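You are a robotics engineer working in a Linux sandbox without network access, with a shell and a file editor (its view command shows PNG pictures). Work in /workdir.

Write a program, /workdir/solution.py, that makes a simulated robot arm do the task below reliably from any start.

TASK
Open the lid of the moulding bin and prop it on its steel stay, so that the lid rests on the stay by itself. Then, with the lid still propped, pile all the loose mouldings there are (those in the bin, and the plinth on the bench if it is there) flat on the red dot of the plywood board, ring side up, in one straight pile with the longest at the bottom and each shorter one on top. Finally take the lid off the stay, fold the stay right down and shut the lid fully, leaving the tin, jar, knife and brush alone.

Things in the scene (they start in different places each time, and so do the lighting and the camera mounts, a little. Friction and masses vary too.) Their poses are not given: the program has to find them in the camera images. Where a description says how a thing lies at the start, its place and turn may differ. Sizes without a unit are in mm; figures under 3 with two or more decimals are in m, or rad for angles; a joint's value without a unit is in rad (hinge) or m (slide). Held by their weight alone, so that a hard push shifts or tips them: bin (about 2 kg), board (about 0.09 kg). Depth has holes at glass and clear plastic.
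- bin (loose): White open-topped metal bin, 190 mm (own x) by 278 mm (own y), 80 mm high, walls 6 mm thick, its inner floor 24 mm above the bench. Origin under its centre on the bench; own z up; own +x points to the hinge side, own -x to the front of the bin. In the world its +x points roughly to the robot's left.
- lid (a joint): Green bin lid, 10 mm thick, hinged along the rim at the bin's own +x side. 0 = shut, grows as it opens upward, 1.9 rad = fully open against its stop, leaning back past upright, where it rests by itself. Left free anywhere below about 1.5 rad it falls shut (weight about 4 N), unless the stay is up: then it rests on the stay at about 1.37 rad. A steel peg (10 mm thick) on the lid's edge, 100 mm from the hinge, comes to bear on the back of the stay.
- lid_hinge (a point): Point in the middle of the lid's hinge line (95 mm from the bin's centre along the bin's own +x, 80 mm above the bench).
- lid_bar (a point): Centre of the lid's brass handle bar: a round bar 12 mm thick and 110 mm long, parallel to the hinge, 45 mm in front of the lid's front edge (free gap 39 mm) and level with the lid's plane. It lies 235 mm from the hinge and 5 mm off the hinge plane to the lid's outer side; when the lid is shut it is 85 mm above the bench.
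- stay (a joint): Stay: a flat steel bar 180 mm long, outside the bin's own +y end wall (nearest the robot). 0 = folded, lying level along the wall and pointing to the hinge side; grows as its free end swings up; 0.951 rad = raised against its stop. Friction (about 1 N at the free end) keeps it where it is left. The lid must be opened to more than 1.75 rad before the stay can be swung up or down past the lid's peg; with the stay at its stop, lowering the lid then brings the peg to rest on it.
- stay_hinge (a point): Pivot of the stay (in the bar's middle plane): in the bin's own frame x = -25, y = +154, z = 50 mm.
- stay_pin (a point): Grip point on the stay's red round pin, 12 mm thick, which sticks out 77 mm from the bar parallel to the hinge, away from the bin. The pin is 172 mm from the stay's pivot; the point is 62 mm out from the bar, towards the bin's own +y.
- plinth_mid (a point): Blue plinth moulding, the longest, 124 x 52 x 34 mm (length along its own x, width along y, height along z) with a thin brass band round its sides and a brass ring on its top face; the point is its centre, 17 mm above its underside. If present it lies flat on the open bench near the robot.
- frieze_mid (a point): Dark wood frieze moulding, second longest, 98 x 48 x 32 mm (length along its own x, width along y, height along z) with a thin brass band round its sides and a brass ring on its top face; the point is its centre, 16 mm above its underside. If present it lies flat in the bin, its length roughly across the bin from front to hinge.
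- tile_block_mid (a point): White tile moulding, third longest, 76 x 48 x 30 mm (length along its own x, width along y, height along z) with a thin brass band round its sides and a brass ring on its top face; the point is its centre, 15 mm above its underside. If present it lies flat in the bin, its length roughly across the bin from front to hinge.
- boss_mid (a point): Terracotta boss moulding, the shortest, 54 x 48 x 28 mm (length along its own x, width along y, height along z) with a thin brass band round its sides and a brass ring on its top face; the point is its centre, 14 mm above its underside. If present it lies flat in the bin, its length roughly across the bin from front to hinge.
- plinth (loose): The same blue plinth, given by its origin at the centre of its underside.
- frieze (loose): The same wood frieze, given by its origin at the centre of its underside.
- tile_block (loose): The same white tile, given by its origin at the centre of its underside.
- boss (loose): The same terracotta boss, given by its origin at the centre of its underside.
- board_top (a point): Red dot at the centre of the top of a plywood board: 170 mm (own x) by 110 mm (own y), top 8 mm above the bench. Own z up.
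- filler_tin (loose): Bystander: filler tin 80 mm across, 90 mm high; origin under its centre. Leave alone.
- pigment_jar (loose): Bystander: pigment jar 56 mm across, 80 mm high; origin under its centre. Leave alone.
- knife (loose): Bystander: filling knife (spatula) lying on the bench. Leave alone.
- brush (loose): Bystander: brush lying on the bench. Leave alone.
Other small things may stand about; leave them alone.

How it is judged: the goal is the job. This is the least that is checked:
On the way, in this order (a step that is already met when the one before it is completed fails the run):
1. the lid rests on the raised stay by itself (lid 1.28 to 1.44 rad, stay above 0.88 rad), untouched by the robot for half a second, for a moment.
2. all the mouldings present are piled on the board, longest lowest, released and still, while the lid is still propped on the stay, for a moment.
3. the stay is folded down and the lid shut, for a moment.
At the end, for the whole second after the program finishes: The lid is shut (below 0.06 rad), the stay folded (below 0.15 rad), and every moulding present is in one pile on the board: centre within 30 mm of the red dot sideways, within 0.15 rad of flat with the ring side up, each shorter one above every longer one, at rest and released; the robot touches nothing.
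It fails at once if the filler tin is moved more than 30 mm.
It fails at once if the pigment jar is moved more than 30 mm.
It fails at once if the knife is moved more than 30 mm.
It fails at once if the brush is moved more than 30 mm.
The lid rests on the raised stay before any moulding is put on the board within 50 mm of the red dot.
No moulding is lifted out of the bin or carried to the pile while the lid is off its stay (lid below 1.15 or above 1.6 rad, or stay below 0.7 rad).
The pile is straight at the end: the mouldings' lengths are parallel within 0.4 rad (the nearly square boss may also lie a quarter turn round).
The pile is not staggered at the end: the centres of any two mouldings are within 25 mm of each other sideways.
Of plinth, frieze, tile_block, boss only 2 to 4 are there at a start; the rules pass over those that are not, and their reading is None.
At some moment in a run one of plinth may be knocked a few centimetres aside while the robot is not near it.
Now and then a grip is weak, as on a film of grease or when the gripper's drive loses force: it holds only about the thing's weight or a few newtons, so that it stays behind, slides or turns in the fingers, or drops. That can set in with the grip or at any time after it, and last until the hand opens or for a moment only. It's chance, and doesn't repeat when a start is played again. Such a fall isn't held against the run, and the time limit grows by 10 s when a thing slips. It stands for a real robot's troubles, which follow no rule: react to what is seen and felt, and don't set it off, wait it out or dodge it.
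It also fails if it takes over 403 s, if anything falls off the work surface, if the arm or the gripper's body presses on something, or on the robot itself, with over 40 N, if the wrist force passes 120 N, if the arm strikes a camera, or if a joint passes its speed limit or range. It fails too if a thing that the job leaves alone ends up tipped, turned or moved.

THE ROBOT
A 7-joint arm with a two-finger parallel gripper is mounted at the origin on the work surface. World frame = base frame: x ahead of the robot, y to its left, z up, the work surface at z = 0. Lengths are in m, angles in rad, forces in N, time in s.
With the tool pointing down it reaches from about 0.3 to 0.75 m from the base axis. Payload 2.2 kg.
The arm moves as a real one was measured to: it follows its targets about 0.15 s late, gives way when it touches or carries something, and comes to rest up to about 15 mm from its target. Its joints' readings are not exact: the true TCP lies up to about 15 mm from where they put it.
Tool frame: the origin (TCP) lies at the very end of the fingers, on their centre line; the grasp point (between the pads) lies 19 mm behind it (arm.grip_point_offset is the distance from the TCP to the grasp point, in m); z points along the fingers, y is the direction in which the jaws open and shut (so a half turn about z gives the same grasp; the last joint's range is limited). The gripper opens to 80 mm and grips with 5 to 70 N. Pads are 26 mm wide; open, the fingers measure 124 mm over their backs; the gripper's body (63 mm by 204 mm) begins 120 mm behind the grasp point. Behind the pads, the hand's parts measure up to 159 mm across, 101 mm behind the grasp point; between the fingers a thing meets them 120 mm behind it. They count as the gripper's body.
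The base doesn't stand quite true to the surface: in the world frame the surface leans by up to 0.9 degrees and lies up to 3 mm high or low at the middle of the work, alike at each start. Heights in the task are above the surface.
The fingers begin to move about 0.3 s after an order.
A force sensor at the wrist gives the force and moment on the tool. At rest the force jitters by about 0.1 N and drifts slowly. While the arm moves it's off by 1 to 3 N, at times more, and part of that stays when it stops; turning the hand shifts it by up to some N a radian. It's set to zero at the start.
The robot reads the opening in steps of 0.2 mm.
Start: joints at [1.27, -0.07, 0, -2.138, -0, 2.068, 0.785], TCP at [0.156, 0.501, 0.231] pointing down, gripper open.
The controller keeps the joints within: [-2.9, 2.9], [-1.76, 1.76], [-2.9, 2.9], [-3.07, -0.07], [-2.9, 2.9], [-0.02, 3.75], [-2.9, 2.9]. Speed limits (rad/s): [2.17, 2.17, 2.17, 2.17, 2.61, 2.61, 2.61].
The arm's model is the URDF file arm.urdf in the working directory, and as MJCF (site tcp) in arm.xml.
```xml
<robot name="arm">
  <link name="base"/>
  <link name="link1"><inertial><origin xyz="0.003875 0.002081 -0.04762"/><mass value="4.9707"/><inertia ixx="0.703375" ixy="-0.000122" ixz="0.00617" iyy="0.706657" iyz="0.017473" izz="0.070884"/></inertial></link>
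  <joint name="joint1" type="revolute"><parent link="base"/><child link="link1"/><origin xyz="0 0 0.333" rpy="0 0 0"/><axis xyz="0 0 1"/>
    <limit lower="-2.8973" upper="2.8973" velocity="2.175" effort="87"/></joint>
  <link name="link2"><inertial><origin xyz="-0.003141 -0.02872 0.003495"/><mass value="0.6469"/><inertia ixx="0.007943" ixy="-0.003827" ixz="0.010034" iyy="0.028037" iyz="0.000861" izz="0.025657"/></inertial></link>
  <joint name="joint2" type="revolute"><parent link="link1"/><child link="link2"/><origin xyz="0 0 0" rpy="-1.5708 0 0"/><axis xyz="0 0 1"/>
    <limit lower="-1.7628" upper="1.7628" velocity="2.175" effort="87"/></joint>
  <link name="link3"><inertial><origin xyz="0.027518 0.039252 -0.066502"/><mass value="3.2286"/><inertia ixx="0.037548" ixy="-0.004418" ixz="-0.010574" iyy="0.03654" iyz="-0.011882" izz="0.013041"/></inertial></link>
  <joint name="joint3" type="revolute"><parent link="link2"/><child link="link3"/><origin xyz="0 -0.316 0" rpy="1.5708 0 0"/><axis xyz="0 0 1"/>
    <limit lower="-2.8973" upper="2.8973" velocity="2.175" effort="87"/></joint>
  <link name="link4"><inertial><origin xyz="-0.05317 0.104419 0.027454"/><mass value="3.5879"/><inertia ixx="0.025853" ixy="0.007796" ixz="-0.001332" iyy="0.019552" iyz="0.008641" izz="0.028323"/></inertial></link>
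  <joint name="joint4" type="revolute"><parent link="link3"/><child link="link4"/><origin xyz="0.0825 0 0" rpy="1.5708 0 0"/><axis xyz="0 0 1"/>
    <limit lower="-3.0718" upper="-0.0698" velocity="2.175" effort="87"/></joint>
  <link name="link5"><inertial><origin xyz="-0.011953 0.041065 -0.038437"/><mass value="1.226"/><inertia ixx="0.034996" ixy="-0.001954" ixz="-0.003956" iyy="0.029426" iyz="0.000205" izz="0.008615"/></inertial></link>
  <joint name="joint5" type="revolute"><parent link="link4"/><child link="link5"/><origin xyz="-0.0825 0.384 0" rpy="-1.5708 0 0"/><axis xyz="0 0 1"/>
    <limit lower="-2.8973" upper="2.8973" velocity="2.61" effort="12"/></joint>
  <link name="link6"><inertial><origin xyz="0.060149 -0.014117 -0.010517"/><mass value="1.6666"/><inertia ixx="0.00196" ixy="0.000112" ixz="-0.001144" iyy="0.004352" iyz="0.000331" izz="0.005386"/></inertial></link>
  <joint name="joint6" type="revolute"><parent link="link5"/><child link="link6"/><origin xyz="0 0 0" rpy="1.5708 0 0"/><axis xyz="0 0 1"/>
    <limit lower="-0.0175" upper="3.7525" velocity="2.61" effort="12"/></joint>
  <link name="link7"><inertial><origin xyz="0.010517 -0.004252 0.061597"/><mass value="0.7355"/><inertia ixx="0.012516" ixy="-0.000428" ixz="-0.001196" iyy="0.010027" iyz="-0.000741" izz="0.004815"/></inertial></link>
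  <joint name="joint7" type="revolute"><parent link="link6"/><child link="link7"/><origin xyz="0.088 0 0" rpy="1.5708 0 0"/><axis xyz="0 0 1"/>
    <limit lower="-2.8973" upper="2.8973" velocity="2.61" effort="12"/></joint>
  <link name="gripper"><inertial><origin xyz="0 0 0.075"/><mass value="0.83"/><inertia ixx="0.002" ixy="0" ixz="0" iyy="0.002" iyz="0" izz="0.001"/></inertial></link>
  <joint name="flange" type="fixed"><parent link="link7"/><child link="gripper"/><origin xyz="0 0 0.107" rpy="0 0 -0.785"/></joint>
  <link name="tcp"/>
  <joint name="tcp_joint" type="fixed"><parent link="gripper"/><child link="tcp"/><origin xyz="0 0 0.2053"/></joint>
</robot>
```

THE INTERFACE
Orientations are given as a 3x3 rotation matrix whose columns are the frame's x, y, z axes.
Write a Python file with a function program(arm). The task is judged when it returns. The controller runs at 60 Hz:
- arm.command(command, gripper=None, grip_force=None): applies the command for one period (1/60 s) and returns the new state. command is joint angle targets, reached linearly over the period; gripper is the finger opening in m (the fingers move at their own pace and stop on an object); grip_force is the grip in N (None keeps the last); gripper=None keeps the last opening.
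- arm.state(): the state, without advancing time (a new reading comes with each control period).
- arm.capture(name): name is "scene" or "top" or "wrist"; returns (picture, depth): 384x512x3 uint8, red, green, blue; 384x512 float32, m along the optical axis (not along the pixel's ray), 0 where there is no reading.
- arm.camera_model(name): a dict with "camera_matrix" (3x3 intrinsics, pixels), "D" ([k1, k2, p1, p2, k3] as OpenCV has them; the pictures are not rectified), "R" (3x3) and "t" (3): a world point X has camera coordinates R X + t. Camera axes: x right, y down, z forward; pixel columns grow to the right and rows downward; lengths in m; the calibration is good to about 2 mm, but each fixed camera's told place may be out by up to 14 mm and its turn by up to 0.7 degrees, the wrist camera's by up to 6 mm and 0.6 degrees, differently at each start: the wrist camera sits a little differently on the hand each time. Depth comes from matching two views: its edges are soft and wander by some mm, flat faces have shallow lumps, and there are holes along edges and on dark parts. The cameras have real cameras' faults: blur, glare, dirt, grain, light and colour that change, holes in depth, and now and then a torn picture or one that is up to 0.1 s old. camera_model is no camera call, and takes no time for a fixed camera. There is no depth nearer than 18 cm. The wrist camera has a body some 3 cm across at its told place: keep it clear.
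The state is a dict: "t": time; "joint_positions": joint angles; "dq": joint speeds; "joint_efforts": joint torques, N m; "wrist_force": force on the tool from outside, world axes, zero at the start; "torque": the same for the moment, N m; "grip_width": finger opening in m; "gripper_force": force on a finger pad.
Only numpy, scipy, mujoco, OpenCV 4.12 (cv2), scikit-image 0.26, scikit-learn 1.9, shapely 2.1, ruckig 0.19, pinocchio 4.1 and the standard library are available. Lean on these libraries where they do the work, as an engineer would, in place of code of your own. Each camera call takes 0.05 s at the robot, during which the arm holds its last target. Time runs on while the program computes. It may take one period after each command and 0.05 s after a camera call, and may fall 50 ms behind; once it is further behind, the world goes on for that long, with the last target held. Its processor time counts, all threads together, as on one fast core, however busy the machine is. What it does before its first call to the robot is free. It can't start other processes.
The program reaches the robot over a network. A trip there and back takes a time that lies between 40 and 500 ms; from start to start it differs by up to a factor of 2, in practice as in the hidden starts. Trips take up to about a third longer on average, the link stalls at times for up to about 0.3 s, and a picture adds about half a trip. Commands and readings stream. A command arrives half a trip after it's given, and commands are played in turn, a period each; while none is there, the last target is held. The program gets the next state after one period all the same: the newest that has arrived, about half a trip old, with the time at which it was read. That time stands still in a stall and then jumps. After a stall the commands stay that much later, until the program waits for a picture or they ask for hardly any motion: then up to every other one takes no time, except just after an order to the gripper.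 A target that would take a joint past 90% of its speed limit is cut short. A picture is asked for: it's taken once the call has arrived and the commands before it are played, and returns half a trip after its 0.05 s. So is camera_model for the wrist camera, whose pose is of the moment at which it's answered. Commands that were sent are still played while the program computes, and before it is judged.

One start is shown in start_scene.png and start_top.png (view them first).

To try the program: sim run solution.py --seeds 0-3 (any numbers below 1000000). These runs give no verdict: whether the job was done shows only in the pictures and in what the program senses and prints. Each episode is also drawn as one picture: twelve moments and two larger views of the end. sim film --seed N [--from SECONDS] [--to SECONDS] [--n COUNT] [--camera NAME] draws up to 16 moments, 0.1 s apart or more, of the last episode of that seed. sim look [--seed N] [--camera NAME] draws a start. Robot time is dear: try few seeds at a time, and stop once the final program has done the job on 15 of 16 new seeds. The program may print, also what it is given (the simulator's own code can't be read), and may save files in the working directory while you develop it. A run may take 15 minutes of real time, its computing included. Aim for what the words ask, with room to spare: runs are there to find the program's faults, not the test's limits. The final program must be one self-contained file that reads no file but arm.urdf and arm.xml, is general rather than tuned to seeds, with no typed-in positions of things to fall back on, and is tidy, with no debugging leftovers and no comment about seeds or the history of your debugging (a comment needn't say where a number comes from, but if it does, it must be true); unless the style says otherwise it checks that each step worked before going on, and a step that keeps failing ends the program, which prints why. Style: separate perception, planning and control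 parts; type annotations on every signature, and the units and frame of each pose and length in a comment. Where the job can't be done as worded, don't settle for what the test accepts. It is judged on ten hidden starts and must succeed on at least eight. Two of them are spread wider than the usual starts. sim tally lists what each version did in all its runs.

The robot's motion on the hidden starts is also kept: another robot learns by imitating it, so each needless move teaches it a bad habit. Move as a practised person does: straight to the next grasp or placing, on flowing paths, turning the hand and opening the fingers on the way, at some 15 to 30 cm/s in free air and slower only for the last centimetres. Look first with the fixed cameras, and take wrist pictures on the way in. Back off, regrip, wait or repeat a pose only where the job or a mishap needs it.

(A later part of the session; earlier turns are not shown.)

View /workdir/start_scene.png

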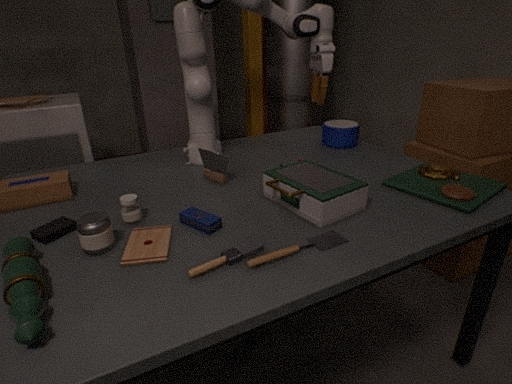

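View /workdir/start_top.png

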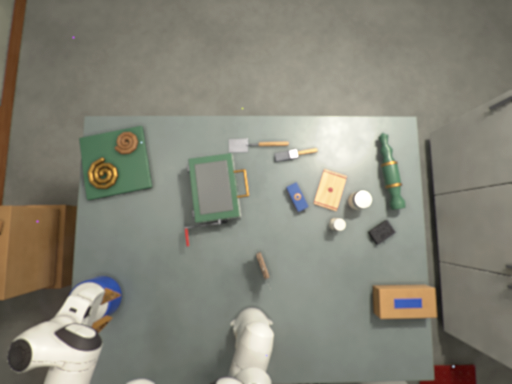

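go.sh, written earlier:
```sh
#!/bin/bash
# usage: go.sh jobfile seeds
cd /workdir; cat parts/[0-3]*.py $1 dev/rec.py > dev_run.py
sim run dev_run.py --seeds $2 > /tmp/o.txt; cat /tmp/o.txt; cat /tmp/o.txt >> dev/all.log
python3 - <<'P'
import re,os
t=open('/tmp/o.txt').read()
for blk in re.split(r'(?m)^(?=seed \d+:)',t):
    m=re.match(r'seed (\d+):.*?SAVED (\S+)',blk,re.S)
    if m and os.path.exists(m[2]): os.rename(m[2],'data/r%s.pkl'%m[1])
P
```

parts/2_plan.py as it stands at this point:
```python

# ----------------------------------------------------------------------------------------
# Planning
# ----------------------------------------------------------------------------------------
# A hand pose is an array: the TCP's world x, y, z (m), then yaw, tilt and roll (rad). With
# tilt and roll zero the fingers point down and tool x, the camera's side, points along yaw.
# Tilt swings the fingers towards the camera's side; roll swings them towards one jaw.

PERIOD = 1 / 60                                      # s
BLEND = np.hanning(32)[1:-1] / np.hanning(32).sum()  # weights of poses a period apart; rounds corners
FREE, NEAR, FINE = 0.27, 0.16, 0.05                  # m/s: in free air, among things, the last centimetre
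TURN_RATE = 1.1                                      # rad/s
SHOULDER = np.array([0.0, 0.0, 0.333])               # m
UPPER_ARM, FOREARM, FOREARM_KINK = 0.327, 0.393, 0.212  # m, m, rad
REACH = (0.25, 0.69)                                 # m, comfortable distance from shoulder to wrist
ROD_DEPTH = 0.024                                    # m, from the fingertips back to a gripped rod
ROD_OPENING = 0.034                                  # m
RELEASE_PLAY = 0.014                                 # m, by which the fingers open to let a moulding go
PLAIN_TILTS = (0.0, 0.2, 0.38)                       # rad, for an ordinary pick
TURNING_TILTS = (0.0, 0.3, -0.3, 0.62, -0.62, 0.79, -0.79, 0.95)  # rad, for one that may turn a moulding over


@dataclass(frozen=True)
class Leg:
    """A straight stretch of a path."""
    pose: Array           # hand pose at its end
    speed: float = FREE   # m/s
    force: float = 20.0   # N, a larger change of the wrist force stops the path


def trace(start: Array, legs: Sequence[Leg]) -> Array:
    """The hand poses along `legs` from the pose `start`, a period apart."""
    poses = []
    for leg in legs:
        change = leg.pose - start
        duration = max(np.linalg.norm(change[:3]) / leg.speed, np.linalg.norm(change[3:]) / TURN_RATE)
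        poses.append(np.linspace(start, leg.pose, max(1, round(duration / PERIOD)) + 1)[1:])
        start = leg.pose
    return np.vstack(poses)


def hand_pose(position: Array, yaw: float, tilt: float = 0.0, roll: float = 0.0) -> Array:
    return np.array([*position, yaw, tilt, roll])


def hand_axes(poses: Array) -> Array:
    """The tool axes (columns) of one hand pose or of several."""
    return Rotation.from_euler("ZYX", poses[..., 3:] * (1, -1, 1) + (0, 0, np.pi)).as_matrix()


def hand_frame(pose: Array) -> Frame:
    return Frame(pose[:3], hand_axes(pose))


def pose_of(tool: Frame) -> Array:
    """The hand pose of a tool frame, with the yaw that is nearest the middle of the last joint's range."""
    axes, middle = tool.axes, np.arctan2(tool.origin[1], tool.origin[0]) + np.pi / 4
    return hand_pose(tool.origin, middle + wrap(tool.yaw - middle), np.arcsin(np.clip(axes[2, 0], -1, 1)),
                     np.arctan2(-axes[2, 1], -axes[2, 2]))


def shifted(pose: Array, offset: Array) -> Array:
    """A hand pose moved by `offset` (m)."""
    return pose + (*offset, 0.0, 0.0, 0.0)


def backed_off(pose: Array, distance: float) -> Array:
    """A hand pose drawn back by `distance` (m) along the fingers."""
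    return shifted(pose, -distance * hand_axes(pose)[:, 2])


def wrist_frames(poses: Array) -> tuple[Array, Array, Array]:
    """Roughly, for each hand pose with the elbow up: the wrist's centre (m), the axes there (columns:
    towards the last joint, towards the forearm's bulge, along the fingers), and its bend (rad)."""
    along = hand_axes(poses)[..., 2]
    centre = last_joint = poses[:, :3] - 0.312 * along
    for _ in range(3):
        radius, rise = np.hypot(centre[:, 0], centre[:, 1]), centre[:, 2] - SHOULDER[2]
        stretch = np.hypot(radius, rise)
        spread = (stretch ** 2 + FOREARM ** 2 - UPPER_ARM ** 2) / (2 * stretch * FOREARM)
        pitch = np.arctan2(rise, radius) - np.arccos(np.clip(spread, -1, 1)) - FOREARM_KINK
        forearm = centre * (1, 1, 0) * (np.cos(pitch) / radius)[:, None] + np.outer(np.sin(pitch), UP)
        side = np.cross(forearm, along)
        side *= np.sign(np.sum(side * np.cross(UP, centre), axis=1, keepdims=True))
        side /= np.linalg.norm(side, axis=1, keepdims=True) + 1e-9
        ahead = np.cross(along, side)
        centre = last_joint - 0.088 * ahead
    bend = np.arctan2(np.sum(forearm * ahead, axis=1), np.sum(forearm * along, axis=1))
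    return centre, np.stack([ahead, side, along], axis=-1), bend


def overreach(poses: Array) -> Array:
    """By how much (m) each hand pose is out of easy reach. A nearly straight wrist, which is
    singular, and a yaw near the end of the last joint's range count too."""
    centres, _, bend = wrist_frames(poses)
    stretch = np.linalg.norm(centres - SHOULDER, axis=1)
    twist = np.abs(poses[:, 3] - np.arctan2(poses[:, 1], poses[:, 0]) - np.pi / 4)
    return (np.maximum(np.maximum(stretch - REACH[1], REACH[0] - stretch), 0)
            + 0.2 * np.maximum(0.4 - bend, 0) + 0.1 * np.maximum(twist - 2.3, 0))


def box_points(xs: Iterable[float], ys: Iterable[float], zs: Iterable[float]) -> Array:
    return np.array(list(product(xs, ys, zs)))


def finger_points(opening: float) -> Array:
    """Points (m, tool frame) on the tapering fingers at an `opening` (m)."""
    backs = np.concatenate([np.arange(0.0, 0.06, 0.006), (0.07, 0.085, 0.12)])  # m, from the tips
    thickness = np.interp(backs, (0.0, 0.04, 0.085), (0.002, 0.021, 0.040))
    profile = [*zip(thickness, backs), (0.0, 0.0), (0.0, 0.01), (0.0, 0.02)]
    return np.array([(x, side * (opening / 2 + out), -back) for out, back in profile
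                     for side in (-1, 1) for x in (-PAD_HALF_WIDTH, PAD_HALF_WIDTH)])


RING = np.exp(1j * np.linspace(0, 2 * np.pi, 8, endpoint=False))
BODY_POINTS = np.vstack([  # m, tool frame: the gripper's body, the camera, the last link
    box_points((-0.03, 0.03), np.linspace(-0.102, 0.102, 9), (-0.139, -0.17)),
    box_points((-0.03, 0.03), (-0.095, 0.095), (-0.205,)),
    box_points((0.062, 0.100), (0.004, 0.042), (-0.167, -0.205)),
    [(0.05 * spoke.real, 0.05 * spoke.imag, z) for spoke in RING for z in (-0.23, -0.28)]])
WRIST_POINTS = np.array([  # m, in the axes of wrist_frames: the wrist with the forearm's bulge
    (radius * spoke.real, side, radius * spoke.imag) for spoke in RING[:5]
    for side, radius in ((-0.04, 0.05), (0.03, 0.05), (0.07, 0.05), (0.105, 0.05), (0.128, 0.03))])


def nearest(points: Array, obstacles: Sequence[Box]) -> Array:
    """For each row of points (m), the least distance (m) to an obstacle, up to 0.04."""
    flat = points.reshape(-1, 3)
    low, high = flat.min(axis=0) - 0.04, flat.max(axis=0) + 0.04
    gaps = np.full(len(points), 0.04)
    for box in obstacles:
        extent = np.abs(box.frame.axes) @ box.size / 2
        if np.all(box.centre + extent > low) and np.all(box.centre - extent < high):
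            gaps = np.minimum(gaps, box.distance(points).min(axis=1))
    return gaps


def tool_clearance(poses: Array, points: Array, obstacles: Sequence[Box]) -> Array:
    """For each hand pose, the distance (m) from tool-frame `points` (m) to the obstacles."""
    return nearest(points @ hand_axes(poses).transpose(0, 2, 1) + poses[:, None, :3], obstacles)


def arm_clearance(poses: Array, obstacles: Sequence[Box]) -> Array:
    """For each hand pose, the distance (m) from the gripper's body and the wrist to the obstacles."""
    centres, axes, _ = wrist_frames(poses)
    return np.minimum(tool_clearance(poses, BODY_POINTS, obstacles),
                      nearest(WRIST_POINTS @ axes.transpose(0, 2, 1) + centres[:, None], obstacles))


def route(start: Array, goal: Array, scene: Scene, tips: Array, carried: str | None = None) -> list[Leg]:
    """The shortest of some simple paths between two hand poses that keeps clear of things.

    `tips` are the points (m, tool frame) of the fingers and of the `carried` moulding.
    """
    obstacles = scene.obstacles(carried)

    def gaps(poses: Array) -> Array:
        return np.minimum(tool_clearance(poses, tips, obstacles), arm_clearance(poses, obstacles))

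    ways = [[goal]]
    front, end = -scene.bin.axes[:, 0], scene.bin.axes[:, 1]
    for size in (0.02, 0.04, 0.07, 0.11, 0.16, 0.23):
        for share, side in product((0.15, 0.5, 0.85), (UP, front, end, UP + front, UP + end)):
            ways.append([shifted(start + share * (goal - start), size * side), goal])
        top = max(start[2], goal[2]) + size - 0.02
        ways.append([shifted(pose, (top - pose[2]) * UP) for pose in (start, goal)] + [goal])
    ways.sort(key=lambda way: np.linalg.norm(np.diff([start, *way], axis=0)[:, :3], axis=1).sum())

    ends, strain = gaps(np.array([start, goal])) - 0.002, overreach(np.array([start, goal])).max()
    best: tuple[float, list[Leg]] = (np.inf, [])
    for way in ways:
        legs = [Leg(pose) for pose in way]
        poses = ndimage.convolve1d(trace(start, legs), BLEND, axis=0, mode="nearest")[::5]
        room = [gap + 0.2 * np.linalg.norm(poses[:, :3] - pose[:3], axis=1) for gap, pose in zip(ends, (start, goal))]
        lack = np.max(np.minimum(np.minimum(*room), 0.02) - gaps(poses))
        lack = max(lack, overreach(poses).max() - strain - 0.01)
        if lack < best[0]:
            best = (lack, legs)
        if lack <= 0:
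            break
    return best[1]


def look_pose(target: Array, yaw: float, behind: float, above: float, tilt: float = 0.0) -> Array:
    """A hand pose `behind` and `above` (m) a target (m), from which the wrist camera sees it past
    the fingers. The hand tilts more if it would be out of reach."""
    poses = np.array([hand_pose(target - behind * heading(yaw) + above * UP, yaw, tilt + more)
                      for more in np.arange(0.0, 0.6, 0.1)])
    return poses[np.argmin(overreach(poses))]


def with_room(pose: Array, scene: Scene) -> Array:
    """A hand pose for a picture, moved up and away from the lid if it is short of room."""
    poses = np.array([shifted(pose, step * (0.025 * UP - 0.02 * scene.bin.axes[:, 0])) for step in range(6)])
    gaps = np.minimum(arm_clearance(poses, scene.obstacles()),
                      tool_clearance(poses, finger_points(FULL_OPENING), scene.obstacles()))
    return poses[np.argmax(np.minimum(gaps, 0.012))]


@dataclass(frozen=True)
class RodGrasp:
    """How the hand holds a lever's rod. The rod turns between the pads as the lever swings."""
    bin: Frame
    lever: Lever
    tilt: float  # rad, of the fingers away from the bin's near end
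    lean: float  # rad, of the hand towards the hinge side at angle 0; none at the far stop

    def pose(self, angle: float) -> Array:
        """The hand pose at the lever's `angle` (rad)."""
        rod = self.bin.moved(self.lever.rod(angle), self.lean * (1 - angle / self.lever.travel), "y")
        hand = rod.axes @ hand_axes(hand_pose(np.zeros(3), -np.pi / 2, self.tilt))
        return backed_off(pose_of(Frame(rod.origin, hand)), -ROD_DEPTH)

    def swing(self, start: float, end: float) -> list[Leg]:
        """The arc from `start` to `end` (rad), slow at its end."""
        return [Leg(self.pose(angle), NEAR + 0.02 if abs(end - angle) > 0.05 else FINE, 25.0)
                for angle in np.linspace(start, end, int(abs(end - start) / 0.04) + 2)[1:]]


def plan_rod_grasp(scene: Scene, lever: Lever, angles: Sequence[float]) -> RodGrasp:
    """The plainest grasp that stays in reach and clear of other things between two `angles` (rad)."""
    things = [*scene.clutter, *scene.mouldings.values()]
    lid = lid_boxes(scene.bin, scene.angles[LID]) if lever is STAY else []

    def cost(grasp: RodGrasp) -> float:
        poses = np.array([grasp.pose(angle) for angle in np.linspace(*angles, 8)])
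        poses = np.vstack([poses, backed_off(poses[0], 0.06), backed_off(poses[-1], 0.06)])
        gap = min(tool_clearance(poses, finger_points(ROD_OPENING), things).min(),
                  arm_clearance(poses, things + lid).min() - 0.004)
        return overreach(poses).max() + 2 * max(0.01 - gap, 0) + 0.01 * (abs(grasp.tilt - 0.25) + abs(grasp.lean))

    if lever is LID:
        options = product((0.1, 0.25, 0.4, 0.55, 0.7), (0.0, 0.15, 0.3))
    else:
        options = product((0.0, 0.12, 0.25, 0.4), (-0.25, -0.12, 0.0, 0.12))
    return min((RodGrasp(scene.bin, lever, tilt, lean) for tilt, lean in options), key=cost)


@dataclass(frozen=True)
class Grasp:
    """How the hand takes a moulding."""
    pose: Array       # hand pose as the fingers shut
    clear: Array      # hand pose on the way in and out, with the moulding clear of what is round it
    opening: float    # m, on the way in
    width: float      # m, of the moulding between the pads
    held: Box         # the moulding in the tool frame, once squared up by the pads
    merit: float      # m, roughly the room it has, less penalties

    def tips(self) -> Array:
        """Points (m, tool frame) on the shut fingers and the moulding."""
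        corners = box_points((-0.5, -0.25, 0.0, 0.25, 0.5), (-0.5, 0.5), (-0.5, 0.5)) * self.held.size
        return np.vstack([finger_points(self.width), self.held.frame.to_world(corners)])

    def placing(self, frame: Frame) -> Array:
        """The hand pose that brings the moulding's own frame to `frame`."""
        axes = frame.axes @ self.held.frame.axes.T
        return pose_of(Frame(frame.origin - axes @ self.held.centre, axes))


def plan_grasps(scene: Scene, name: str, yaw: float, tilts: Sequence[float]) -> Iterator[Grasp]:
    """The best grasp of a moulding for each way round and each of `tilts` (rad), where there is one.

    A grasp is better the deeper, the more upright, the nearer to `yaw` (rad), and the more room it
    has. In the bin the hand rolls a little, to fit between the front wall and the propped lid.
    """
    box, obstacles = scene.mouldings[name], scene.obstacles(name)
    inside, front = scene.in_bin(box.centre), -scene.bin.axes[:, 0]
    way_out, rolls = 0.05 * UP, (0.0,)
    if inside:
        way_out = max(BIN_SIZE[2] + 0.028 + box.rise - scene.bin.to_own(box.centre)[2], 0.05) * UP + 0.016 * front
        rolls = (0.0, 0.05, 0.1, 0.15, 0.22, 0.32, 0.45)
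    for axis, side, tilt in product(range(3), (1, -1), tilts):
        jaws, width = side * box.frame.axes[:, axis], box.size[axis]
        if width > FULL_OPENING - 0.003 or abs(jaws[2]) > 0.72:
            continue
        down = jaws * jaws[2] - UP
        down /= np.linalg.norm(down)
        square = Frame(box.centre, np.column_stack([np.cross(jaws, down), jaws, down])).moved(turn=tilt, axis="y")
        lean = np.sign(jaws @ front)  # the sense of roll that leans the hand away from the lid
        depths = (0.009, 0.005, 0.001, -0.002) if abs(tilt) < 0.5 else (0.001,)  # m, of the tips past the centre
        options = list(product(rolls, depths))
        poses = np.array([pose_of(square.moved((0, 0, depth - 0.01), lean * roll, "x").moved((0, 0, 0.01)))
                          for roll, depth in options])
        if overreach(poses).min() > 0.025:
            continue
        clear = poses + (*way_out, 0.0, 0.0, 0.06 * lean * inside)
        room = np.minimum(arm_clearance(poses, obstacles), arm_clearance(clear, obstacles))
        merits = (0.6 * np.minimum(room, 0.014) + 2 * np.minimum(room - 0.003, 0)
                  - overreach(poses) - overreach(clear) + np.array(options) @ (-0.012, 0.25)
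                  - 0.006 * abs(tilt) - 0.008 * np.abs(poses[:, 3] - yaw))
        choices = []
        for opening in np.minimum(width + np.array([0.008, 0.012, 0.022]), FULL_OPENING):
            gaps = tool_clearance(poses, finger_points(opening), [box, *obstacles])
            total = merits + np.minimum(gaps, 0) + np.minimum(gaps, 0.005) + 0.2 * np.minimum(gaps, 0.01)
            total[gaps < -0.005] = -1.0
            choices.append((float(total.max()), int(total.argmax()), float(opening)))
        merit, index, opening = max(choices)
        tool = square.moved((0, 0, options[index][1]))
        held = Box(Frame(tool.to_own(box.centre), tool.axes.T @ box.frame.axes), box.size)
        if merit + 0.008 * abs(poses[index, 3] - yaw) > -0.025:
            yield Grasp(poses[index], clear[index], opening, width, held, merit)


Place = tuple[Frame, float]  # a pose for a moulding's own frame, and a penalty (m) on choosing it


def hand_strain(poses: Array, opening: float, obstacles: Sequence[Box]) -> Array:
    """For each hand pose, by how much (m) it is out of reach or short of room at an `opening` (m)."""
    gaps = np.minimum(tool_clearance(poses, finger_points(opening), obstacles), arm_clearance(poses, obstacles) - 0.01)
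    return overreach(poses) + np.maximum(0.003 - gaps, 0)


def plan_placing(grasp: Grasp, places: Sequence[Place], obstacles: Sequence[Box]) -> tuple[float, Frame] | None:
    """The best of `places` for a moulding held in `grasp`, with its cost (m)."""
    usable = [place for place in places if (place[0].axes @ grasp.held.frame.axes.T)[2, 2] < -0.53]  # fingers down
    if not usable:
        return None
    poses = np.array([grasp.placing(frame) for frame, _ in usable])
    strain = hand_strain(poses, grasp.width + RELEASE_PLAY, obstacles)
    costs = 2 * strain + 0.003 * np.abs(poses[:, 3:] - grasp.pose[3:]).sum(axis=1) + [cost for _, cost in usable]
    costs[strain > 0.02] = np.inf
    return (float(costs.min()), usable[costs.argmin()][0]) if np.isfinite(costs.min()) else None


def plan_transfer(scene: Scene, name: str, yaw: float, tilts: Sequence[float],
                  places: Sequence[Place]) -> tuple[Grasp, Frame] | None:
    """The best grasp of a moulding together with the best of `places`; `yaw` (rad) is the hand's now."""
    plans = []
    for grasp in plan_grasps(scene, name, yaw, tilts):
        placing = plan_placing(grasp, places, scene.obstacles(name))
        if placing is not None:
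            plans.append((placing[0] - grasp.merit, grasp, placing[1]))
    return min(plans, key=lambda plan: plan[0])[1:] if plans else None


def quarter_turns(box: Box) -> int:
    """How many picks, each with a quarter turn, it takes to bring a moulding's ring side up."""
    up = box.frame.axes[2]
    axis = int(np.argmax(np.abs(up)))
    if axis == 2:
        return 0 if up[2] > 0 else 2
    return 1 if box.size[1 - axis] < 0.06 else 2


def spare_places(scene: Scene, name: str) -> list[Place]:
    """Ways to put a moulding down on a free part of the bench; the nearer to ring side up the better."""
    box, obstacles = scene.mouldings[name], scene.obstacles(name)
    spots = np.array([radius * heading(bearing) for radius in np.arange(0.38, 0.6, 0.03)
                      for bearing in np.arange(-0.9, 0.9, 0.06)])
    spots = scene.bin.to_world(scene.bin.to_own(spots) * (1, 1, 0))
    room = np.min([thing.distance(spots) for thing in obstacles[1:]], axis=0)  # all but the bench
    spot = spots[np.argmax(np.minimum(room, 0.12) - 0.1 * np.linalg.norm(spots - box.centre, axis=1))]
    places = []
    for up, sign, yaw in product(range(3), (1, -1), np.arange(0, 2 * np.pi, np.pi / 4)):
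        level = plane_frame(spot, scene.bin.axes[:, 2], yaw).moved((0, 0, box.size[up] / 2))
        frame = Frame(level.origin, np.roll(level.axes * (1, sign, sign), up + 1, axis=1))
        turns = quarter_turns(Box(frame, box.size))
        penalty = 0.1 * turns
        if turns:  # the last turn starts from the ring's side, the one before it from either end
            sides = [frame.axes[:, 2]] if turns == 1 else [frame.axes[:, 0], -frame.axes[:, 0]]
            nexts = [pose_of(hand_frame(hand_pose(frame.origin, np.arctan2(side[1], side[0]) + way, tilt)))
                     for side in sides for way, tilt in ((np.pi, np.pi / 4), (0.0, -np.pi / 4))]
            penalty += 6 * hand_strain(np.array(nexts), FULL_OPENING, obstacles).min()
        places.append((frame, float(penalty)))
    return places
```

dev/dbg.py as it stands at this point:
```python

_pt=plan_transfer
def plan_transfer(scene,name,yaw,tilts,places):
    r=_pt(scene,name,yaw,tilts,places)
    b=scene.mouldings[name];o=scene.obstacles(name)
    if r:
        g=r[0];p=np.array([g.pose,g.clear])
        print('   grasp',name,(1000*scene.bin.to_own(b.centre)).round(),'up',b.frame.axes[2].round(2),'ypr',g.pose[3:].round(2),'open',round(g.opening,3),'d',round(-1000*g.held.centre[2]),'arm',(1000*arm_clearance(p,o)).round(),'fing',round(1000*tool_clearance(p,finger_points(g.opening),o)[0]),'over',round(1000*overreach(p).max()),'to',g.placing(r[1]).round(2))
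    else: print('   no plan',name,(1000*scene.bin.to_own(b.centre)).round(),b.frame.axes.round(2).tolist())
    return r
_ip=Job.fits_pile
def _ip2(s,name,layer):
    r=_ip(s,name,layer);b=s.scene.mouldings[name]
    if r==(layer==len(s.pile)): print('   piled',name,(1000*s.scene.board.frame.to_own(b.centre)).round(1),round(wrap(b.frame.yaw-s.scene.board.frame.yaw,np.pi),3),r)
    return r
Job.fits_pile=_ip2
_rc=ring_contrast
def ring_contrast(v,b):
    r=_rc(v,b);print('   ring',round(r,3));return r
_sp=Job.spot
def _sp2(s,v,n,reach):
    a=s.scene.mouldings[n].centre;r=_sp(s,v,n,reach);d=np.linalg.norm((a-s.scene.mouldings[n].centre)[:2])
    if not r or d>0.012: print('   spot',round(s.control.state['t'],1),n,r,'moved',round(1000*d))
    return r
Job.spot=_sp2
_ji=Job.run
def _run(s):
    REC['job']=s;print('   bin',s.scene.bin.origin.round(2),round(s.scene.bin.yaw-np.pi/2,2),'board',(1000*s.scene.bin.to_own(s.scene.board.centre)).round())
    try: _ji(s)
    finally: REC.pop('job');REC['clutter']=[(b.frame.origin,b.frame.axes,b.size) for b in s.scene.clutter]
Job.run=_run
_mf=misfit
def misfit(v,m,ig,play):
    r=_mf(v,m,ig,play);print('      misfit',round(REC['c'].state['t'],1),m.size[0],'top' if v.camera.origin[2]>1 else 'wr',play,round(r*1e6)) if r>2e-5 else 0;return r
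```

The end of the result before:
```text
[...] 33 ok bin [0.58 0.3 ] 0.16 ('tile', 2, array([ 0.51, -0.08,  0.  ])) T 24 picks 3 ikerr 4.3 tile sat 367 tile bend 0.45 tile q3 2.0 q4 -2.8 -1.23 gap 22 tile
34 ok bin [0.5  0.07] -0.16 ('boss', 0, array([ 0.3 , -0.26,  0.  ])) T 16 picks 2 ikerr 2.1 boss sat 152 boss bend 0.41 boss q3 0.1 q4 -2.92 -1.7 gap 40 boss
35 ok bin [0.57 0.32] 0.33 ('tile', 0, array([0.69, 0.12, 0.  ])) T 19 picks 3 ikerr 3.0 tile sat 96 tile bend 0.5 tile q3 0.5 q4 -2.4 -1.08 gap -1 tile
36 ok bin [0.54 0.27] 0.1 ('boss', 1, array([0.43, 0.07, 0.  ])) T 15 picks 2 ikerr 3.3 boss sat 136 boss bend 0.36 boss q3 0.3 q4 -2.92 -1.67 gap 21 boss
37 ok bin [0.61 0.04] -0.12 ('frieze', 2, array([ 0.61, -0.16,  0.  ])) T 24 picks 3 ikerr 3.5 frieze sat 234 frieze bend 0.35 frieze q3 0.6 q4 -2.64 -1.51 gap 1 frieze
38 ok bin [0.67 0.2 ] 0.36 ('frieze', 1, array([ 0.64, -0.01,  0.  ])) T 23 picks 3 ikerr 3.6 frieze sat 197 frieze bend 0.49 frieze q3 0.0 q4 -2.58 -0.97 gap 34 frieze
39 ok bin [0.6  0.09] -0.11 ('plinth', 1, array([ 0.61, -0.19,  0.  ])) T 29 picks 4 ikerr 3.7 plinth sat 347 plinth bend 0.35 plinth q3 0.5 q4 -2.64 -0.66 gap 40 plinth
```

```bash
cd /workdir; python3 - <<'E'
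s=open('parts/2_plan.py').read()
s=s.replace("np.linalg.norm(change[3:]) / TURN_RATE)","np.linalg.norm(change[3:] / TURN_RATES))")
s=s.replace("TURN_RATE = 1.1                                      # rad/s","TURN_RATES = (1.1, 0.7, 0.7)                         # rad/s: yaw, tilt, roll")
s=s.replace("REACH = (0.25, 0.69)","REACH = (0.25, 0.68)").replace("0.4 - bend","0.36 - bend").replace("overreach(poses).min() > 0.025","overreach(poses).min() > 0.032")
s=s.replace("total[gaps < -0.005] = -1.0","total[(gaps < -0.005) | (room < (-0.005 if inside else 0.005))] = -1.0")
s=s.replace("yaw) > -0.025:","yaw) > -0.07:")
open('parts/2_plan.py','w').write(s)
E
sed -i "s/print('   grasp',name/print('   grasp',round(REC['c'].state['t'],1) if 'REC' in globals() else '',name/" dev/dbg.py
dev/go.sh dev/dbg.py 8,11,15-20 | grep -v -e SAVED -e printed -e drawn
```

```text
seed 8: ran (68.63 s, 0.96 s of it while the program computed)
  peaks (forces smoothed over 0.04 s; joint_speed as a share of its limit): {'wrist_N': 6.03, 'joint_speed': 0.69}
       bin [0.58 0.14 0.  ] 0.04 board [-243.  -27.    3.]
      11.4 s  in the bin: tile
      24.6 s  the lid rests on the stay
       grasp 24.6 plinth [-350.   95.   16.] up [0.01 0.01 1.  ] ypr [-0.54  0.   -0.01] open 0.074 d 9 arm [40. 40.] fing 6 over 0 to [ 0.61 -0.1   0.02  0.36 -0.01  0.  ]
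          misfit 31.4 0.124 wr 0.012 3266
          misfit 33.0 0.124 wr 0.008 5308
      33.0 s  the plinth does not lie right
       spot 33.0 plinth True moved 43
       ring 0.807
       grasp 33.0 plinth [-204.  -47.   25.] up [-0.01 -0.    1.  ] ypr [ 0.35  0.   -0.  ] open 0.074 d 9 arm [40. 40.] fing 8 over 0 to [ 0.61 -0.1   0.02  0.36 -0.   -0.  ]
          misfit 38.7 0.124 top 0.013 21
       grasp 38.7 tile [-26. -78.  40.] up [-0.01 -0.01  1.  ] ypr [0.01 0.   0.21] open 0.056 d -2 arm [13. 29.] fing 3 over 0 to [ 0.61 -0.1   0.06  0.36 -0.   -0.  ]
      46.3 s  the pile is complete
      52.8 s  in the bin: nothing
      66.5 s  the stay is folded and the lid shut
      66.5 s  done
seed 11: ran (74.59 s, 1.13 s of it while the program computed)
  peaks (forces smoothed over 0.04 s; joint_speed as a share of its limit): {'wrist_N': 6.62, 'joint_speed': 0.68}
       bin [0.55 0.18 0.  ] 0.01 board [-232.  -92.    1.]
      11.2 s  in the bin: tile
      24.2 s  the lid rests on the stay
       grasp 24.2 plinth [-257.  141.   14.] up [0.02 0.01 1.  ] ypr [-0.01  0.   -0.01] open 0.064 d 9 arm [40. 40.] fing 5 over 0 to [ 0.65 -0.05  0.02  0.06 -0.01 -0.  ]
          misfit 30.9 0.124 top 0.013 64
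       grasp 30.9 tile [-33.   1.  40.] up [-0.01 -0.01  1.  ] ypr [ 0.05 -0.    0.09] open 0.056 d -2 arm [11. 19.] fing 2 over 0 to [ 0.65 -0.05  0.06  0.06 -0.   -0.01]
          misfit 35.1 0.124 wr 0.008 4459
      35.1 s  the plinth does not lie right
       spot 39.0 plinth True moved 36
       ring 0.84
       grasp 39.0 plinth [-198.  -78.   24.] up [-0.01 -0.01  1.  ] ypr [ 0.06  0.   -0.01] open 0.074 d 9 arm [40. 40.] fing 8 over 0 to [ 0.65 -0.05  0.02  0.03  0.   -0.01]
       grasp 44.9 tile [-236.  118.   13.] up [0.01 0.01 1.  ] ypr [-0.    0.   -0.01] open 0.07 d 5 arm [40. 40.] fing 8 over 0 to [ 0.65 -0.05  0.05  0.03 -0.   -0.01]
      52.2 s  the pile is complete
      58.9 s  in the bin: nothing
      72.4 s  the stay is folded and the lid shut
          misfit 72.4 0.076 top 0.013 61
      72.4 s  done
seed 15: ran (74.03 s, 1.15 s of it while the program computed)
  peaks (forces smoothed over 0.04 s; joint_speed as a share of its limit): {'wrist_N': 7.85, 'joint_speed': 0.73}
       bin [0.56 0.21 0.  ] -0.01 board [-387.   40.    3.]
      11.1 s  in the bin: tile
      23.9 s  the lid rests on the stay
       grasp 23.9 plinth [-240.  134.   16.] up [-0.02  0.01  1.  ] ypr [0.28 0.   0.01] open 0.074 d 9 arm [40. 40.] fing 7 over 0 to [ 0.51 -0.18  0.02  0.28  0.    0.01]
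          misfit 30.7 0.124 top 0.013 21
       grasp 30.7 tile [-26.  -2.  40.] up [-0.02  0.    1.  ] ypr [ 0.03 -0.    0.15] open 0.06 d 1 arm [12. 19.] fing 3 over 0 to [ 0.51 -0.18  0.06  0.28  0.    0.01]
          misfit 35.6 0.124 wr 0.008 3166
      35.6 s  the plinth does not lie right
       spot 39.3 plinth True moved 70
       ring 0.841
       grasp 39.3 plinth [-396.  111.   26.] up [-0.02  0.    1.  ] ypr [ 0.26 -0.    0.  ] open 0.074 d 9 arm [40. 40.] fing 8 over 0 to [ 0.51 -0.18  0.02  0.28  0.    0.01]
       grasp 45.1 tile [-232.  147.   14.] up [ 0.02 -0.    1.  ] ypr [-0.01 -0.    0.  ] open 0.06 d 9 arm [40. 40.] fing 5 over 0 to [ 0.52 -0.18  0.05  0.28  0.    0.01]
      51.6 s  the pile is complete
      58.5 s  in the bin: nothing
          misfit 58.5 0.124 top 0.013 21
      71.9 s  the stay is folded and the lid shut
      71.9 s  done
seed 16: ran (65.89 s, 0.99 s of it while the program computed)
  peaks (forces smoothed over 0.04 s; joint_speed as a share of its limit): {'wrist_N': 5.69, 'joint_speed': 0.69}
       bin [0.56 0.15 0.  ] -0.08 board [-526.  -90.    6.]
      11.6 s  in the bin: boss, tile
      24.5 s  the lid rests on the stay
       grasp 24.5 tile [-30.  -2.  40.] up [0.01 0.01 1.  ] ypr [-0.13  0.    0.09] open 0.056 d 5 arm [ 9. 16.] fing 3 over 0 to [ 0.61 -0.38  0.03 -0.37  0.01 -0.01]
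          misfit 33.2 0.076 top 0.013 41
       grasp 33.2 boss [-33. -81.  40.] up [0.01 0.   1.  ] ypr [-0.06 -0.    0.1 ] open 0.056 d -2 arm [11. 20.] fing 3 over 0 to [ 0.61 -0.38  0.06 -0.37  0.01 -0.01]
      42.0 s  the pile is complete
      49.9 s  in the bin: nothing
          misfit 49.9 0.076 top 0.013 21
      63.6 s  the stay is folded and the lid shut
          misfit 63.6 0.076 top 0.013 21
      63.6 s  done
seed 17: ran (100.09 s, 1.59 s of it while the program computed)
  peaks (forces smoothed over 0.04 s; joint_speed as a share of its limit): {'wrist_N': 5.99, 'joint_speed': 0.75}
       bin [0.59 0.11 0.  ] -0.22 board [-303. -152.    0.]
      11.1 s  in the bin: frieze, boss
      24.4 s  the lid rests on the stay
       spot 24.4 plinth True moved 52
       grasp 24.4 plinth [-473.   39.   16.] up [0.01 0.01 1.  ] ypr [-0.   -0.   -0.01] open 0.064 d 9 arm [40. 40.] fing 7 over 0 to [ 0.68 -0.22  0.02  0.18 -0.   -0.  ]
          misfit 31.5 0.124 top 0.013 62
       grasp 31.5 frieze [-34.  -1.  40.] up [0.01 0.01 1.  ] ypr [-0.28  0.    0.09] open 0.056 d 1 arm [11. 19.] fing 2 over 0 to [ 0.68 -0.22  0.06  0.18 -0.   -0.  ]
          misfit 39.9 0.098 top 0.013 39
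       grasp 39.9 boss [-32.  76.  39.] up [0.01 0.01 1.  ] ypr [-0.24  0.    0.09] open 0.056 d 5 arm [12. 21.] fing 1 over 0 to [ 0.68 -0.22  0.09  0.18 -0.   -0.  ]
       piled plinth [-3.8  0.7 14.8] -0.005 False
      47.5 s  the plinth does not lie right
       ring 0.276
       grasp 48.7 boss [-305. -152.   88.] up [-0.01 -0.    1.  ] ypr [ 0.17  0.   -0.  ] open 0.07 d 9 arm [40. 40.] fing 11 over 0 to [ 0.47 -0.24  0.01 -0.   -0.   -0.01]
       ring 0.349
       grasp 55.2 frieze [-305. -154.   58.] up [-0.01 -0.    1.  ] ypr [ 0.18  0.   -0.  ] open 0.07 d 9 arm [40. 40.] fing 11 over 0 to [ 0.49 -0.09  0.01 -0.   -0.   -0.01]
       ring 0.803
       piled plinth [-1.6  0.3 21.1] -0.009 True
       grasp 63.4 frieze [-218.   59.   16.] up [0.01 0.01 1.  ] ypr [-0.01  0.   -0.01] open 0.07 d 9 arm [40. 40.] fing 6 over 0 to [ 0.68 -0.22  0.05  0.16 -0.   -0.  ]
       grasp 70.8 boss [-374.   45.   13.] up [0.01 0.01 1.  ] ypr [-0.    0.   -0.01] open 0.07 d 5 arm [40. 40.] fing 8 over 0 to [ 0.68 -0.22  0.09  0.16 -0.   -0.  ]
      77.7 s  the pile is complete
      84.4 s  in the bin: nothing
      98.0 s  the stay is folded and the lid shut
      98.0 s  done
seed 18: ran (51.08 s, 1.64 s of it while the program computed)
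  peaks (forces smoothed over 0.04 s; joint_speed as a share of its limit): {'wrist_N': 5.72, 'joint_speed': 0.75}
       bin [0.57 0.22 0.  ] 0.04 board [-380.  -97.    1.]
      11.6 s  in the bin: tile, boss
      25.2 s  the lid rests on the stay
       spot 25.2 plinth True moved 55
       grasp 25.2 plinth [-402.   28.   16.] up [-0.01  0.    1.  ] ypr [0.15 0.   0.  ] open 0.074 d 9 arm [40. 40.] fing 7 over 0 to [ 0.68 -0.15  0.02  0.16  0.01  0.01]
       spot 32.2 tile False moved 0
       spot 34.0 tile True moved 25
       spot 35.7 tile False moved 0
       spot 37.8 tile False moved 0
       spot 39.8 tile True moved 25
       spot 41.6 tile False moved 0
       spot 43.6 tile True moved 30
       spot 45.8 tile False moved 0
       spot 47.5 tile True moved 41
       spot 49.2 tile False moved 0
    Giving up: the tile is nowhere to be seen.
seed 19: ran (66.76 s, 1.03 s of it while the program computed)
  peaks (forces smoothed over 0.04 s; joint_speed as a share of its limit): {'wrist_N': 6.49, 'joint_speed': 0.64}
       bin [0.65 0.17 0.  ] -0.12 board [-425.  -17.    3.]
      12.2 s  in the bin: tile, boss
      25.3 s  the lid rests on the stay
       grasp 25.3 tile [-31.   1.  37.] up [0.01 0.   1.  ] ypr [-0.07  0.    0.1 ] open 0.056 d 5 arm [11. 17.] fing 0 over 0 to [ 0.61 -0.25  0.02 -0.23  0.   -0.  ]
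       grasp 33.7 boss [-32.  77.  39.] up [0. 0. 1.] ypr [-0.12  0.    0.1 ] open 0.056 d 5 arm [12. 19.] fing 1 over 0 to [ 0.61 -0.25  0.05 -0.23 -0.   -0.  ]
      42.3 s  the pile is complete
      49.7 s  in the bin: nothing
          misfit 49.7 0.076 top 0.013 43
      64.3 s  the stay is folded and the lid shut
          misfit 64.3 0.076 top 0.013 21
      64.3 s  done
seed 20: ran (74.38 s, 0.97 s of it while the program computed)
  peaks (forces smoothed over 0.04 s; joint_speed as a share of its limit): {'wrist_N': 6.09, 'joint_speed': 0.7}
       bin [0.64 0.06 0.  ] -0.26 board [-278.  -29.    8.]
      12.4 s  in the bin: frieze, boss
      26.0 s  the lid rests on the stay
       grasp 26.0 plinth [-294.  184.   16.] up [0.02 0.   1.  ] ypr [-0.38  0.   -0.  ] open 0.074 d 9 arm [40. 40.] fing 7 over 0 to [ 0.59 -0.22  0.02  0.28 -0.   -0.01]
       grasp 33.4 frieze [-31. -77.  42.] up [0.02 0.   1.  ] ypr [-0.31  0.    0.15] open 0.056 d -2 arm [16. 23.] fing 3 over 0 to [ 0.59 -0.22  0.06  0.28  0.    0.01]
       grasp 42.4 boss [-24.  76.  39.] up [0.02 0.   1.  ] ypr [-0.2   0.    0.15] open 0.056 d 9 arm [12. 19.] fing 1 over 0 to [ 0.6  -0.22  0.08  0.28  0.    0.01]
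      50.7 s  the pile is complete
      57.7 s  in the bin: nothing
      72.0 s  the stay is folded and the lid shut
      72.0 s  done
8 run
```

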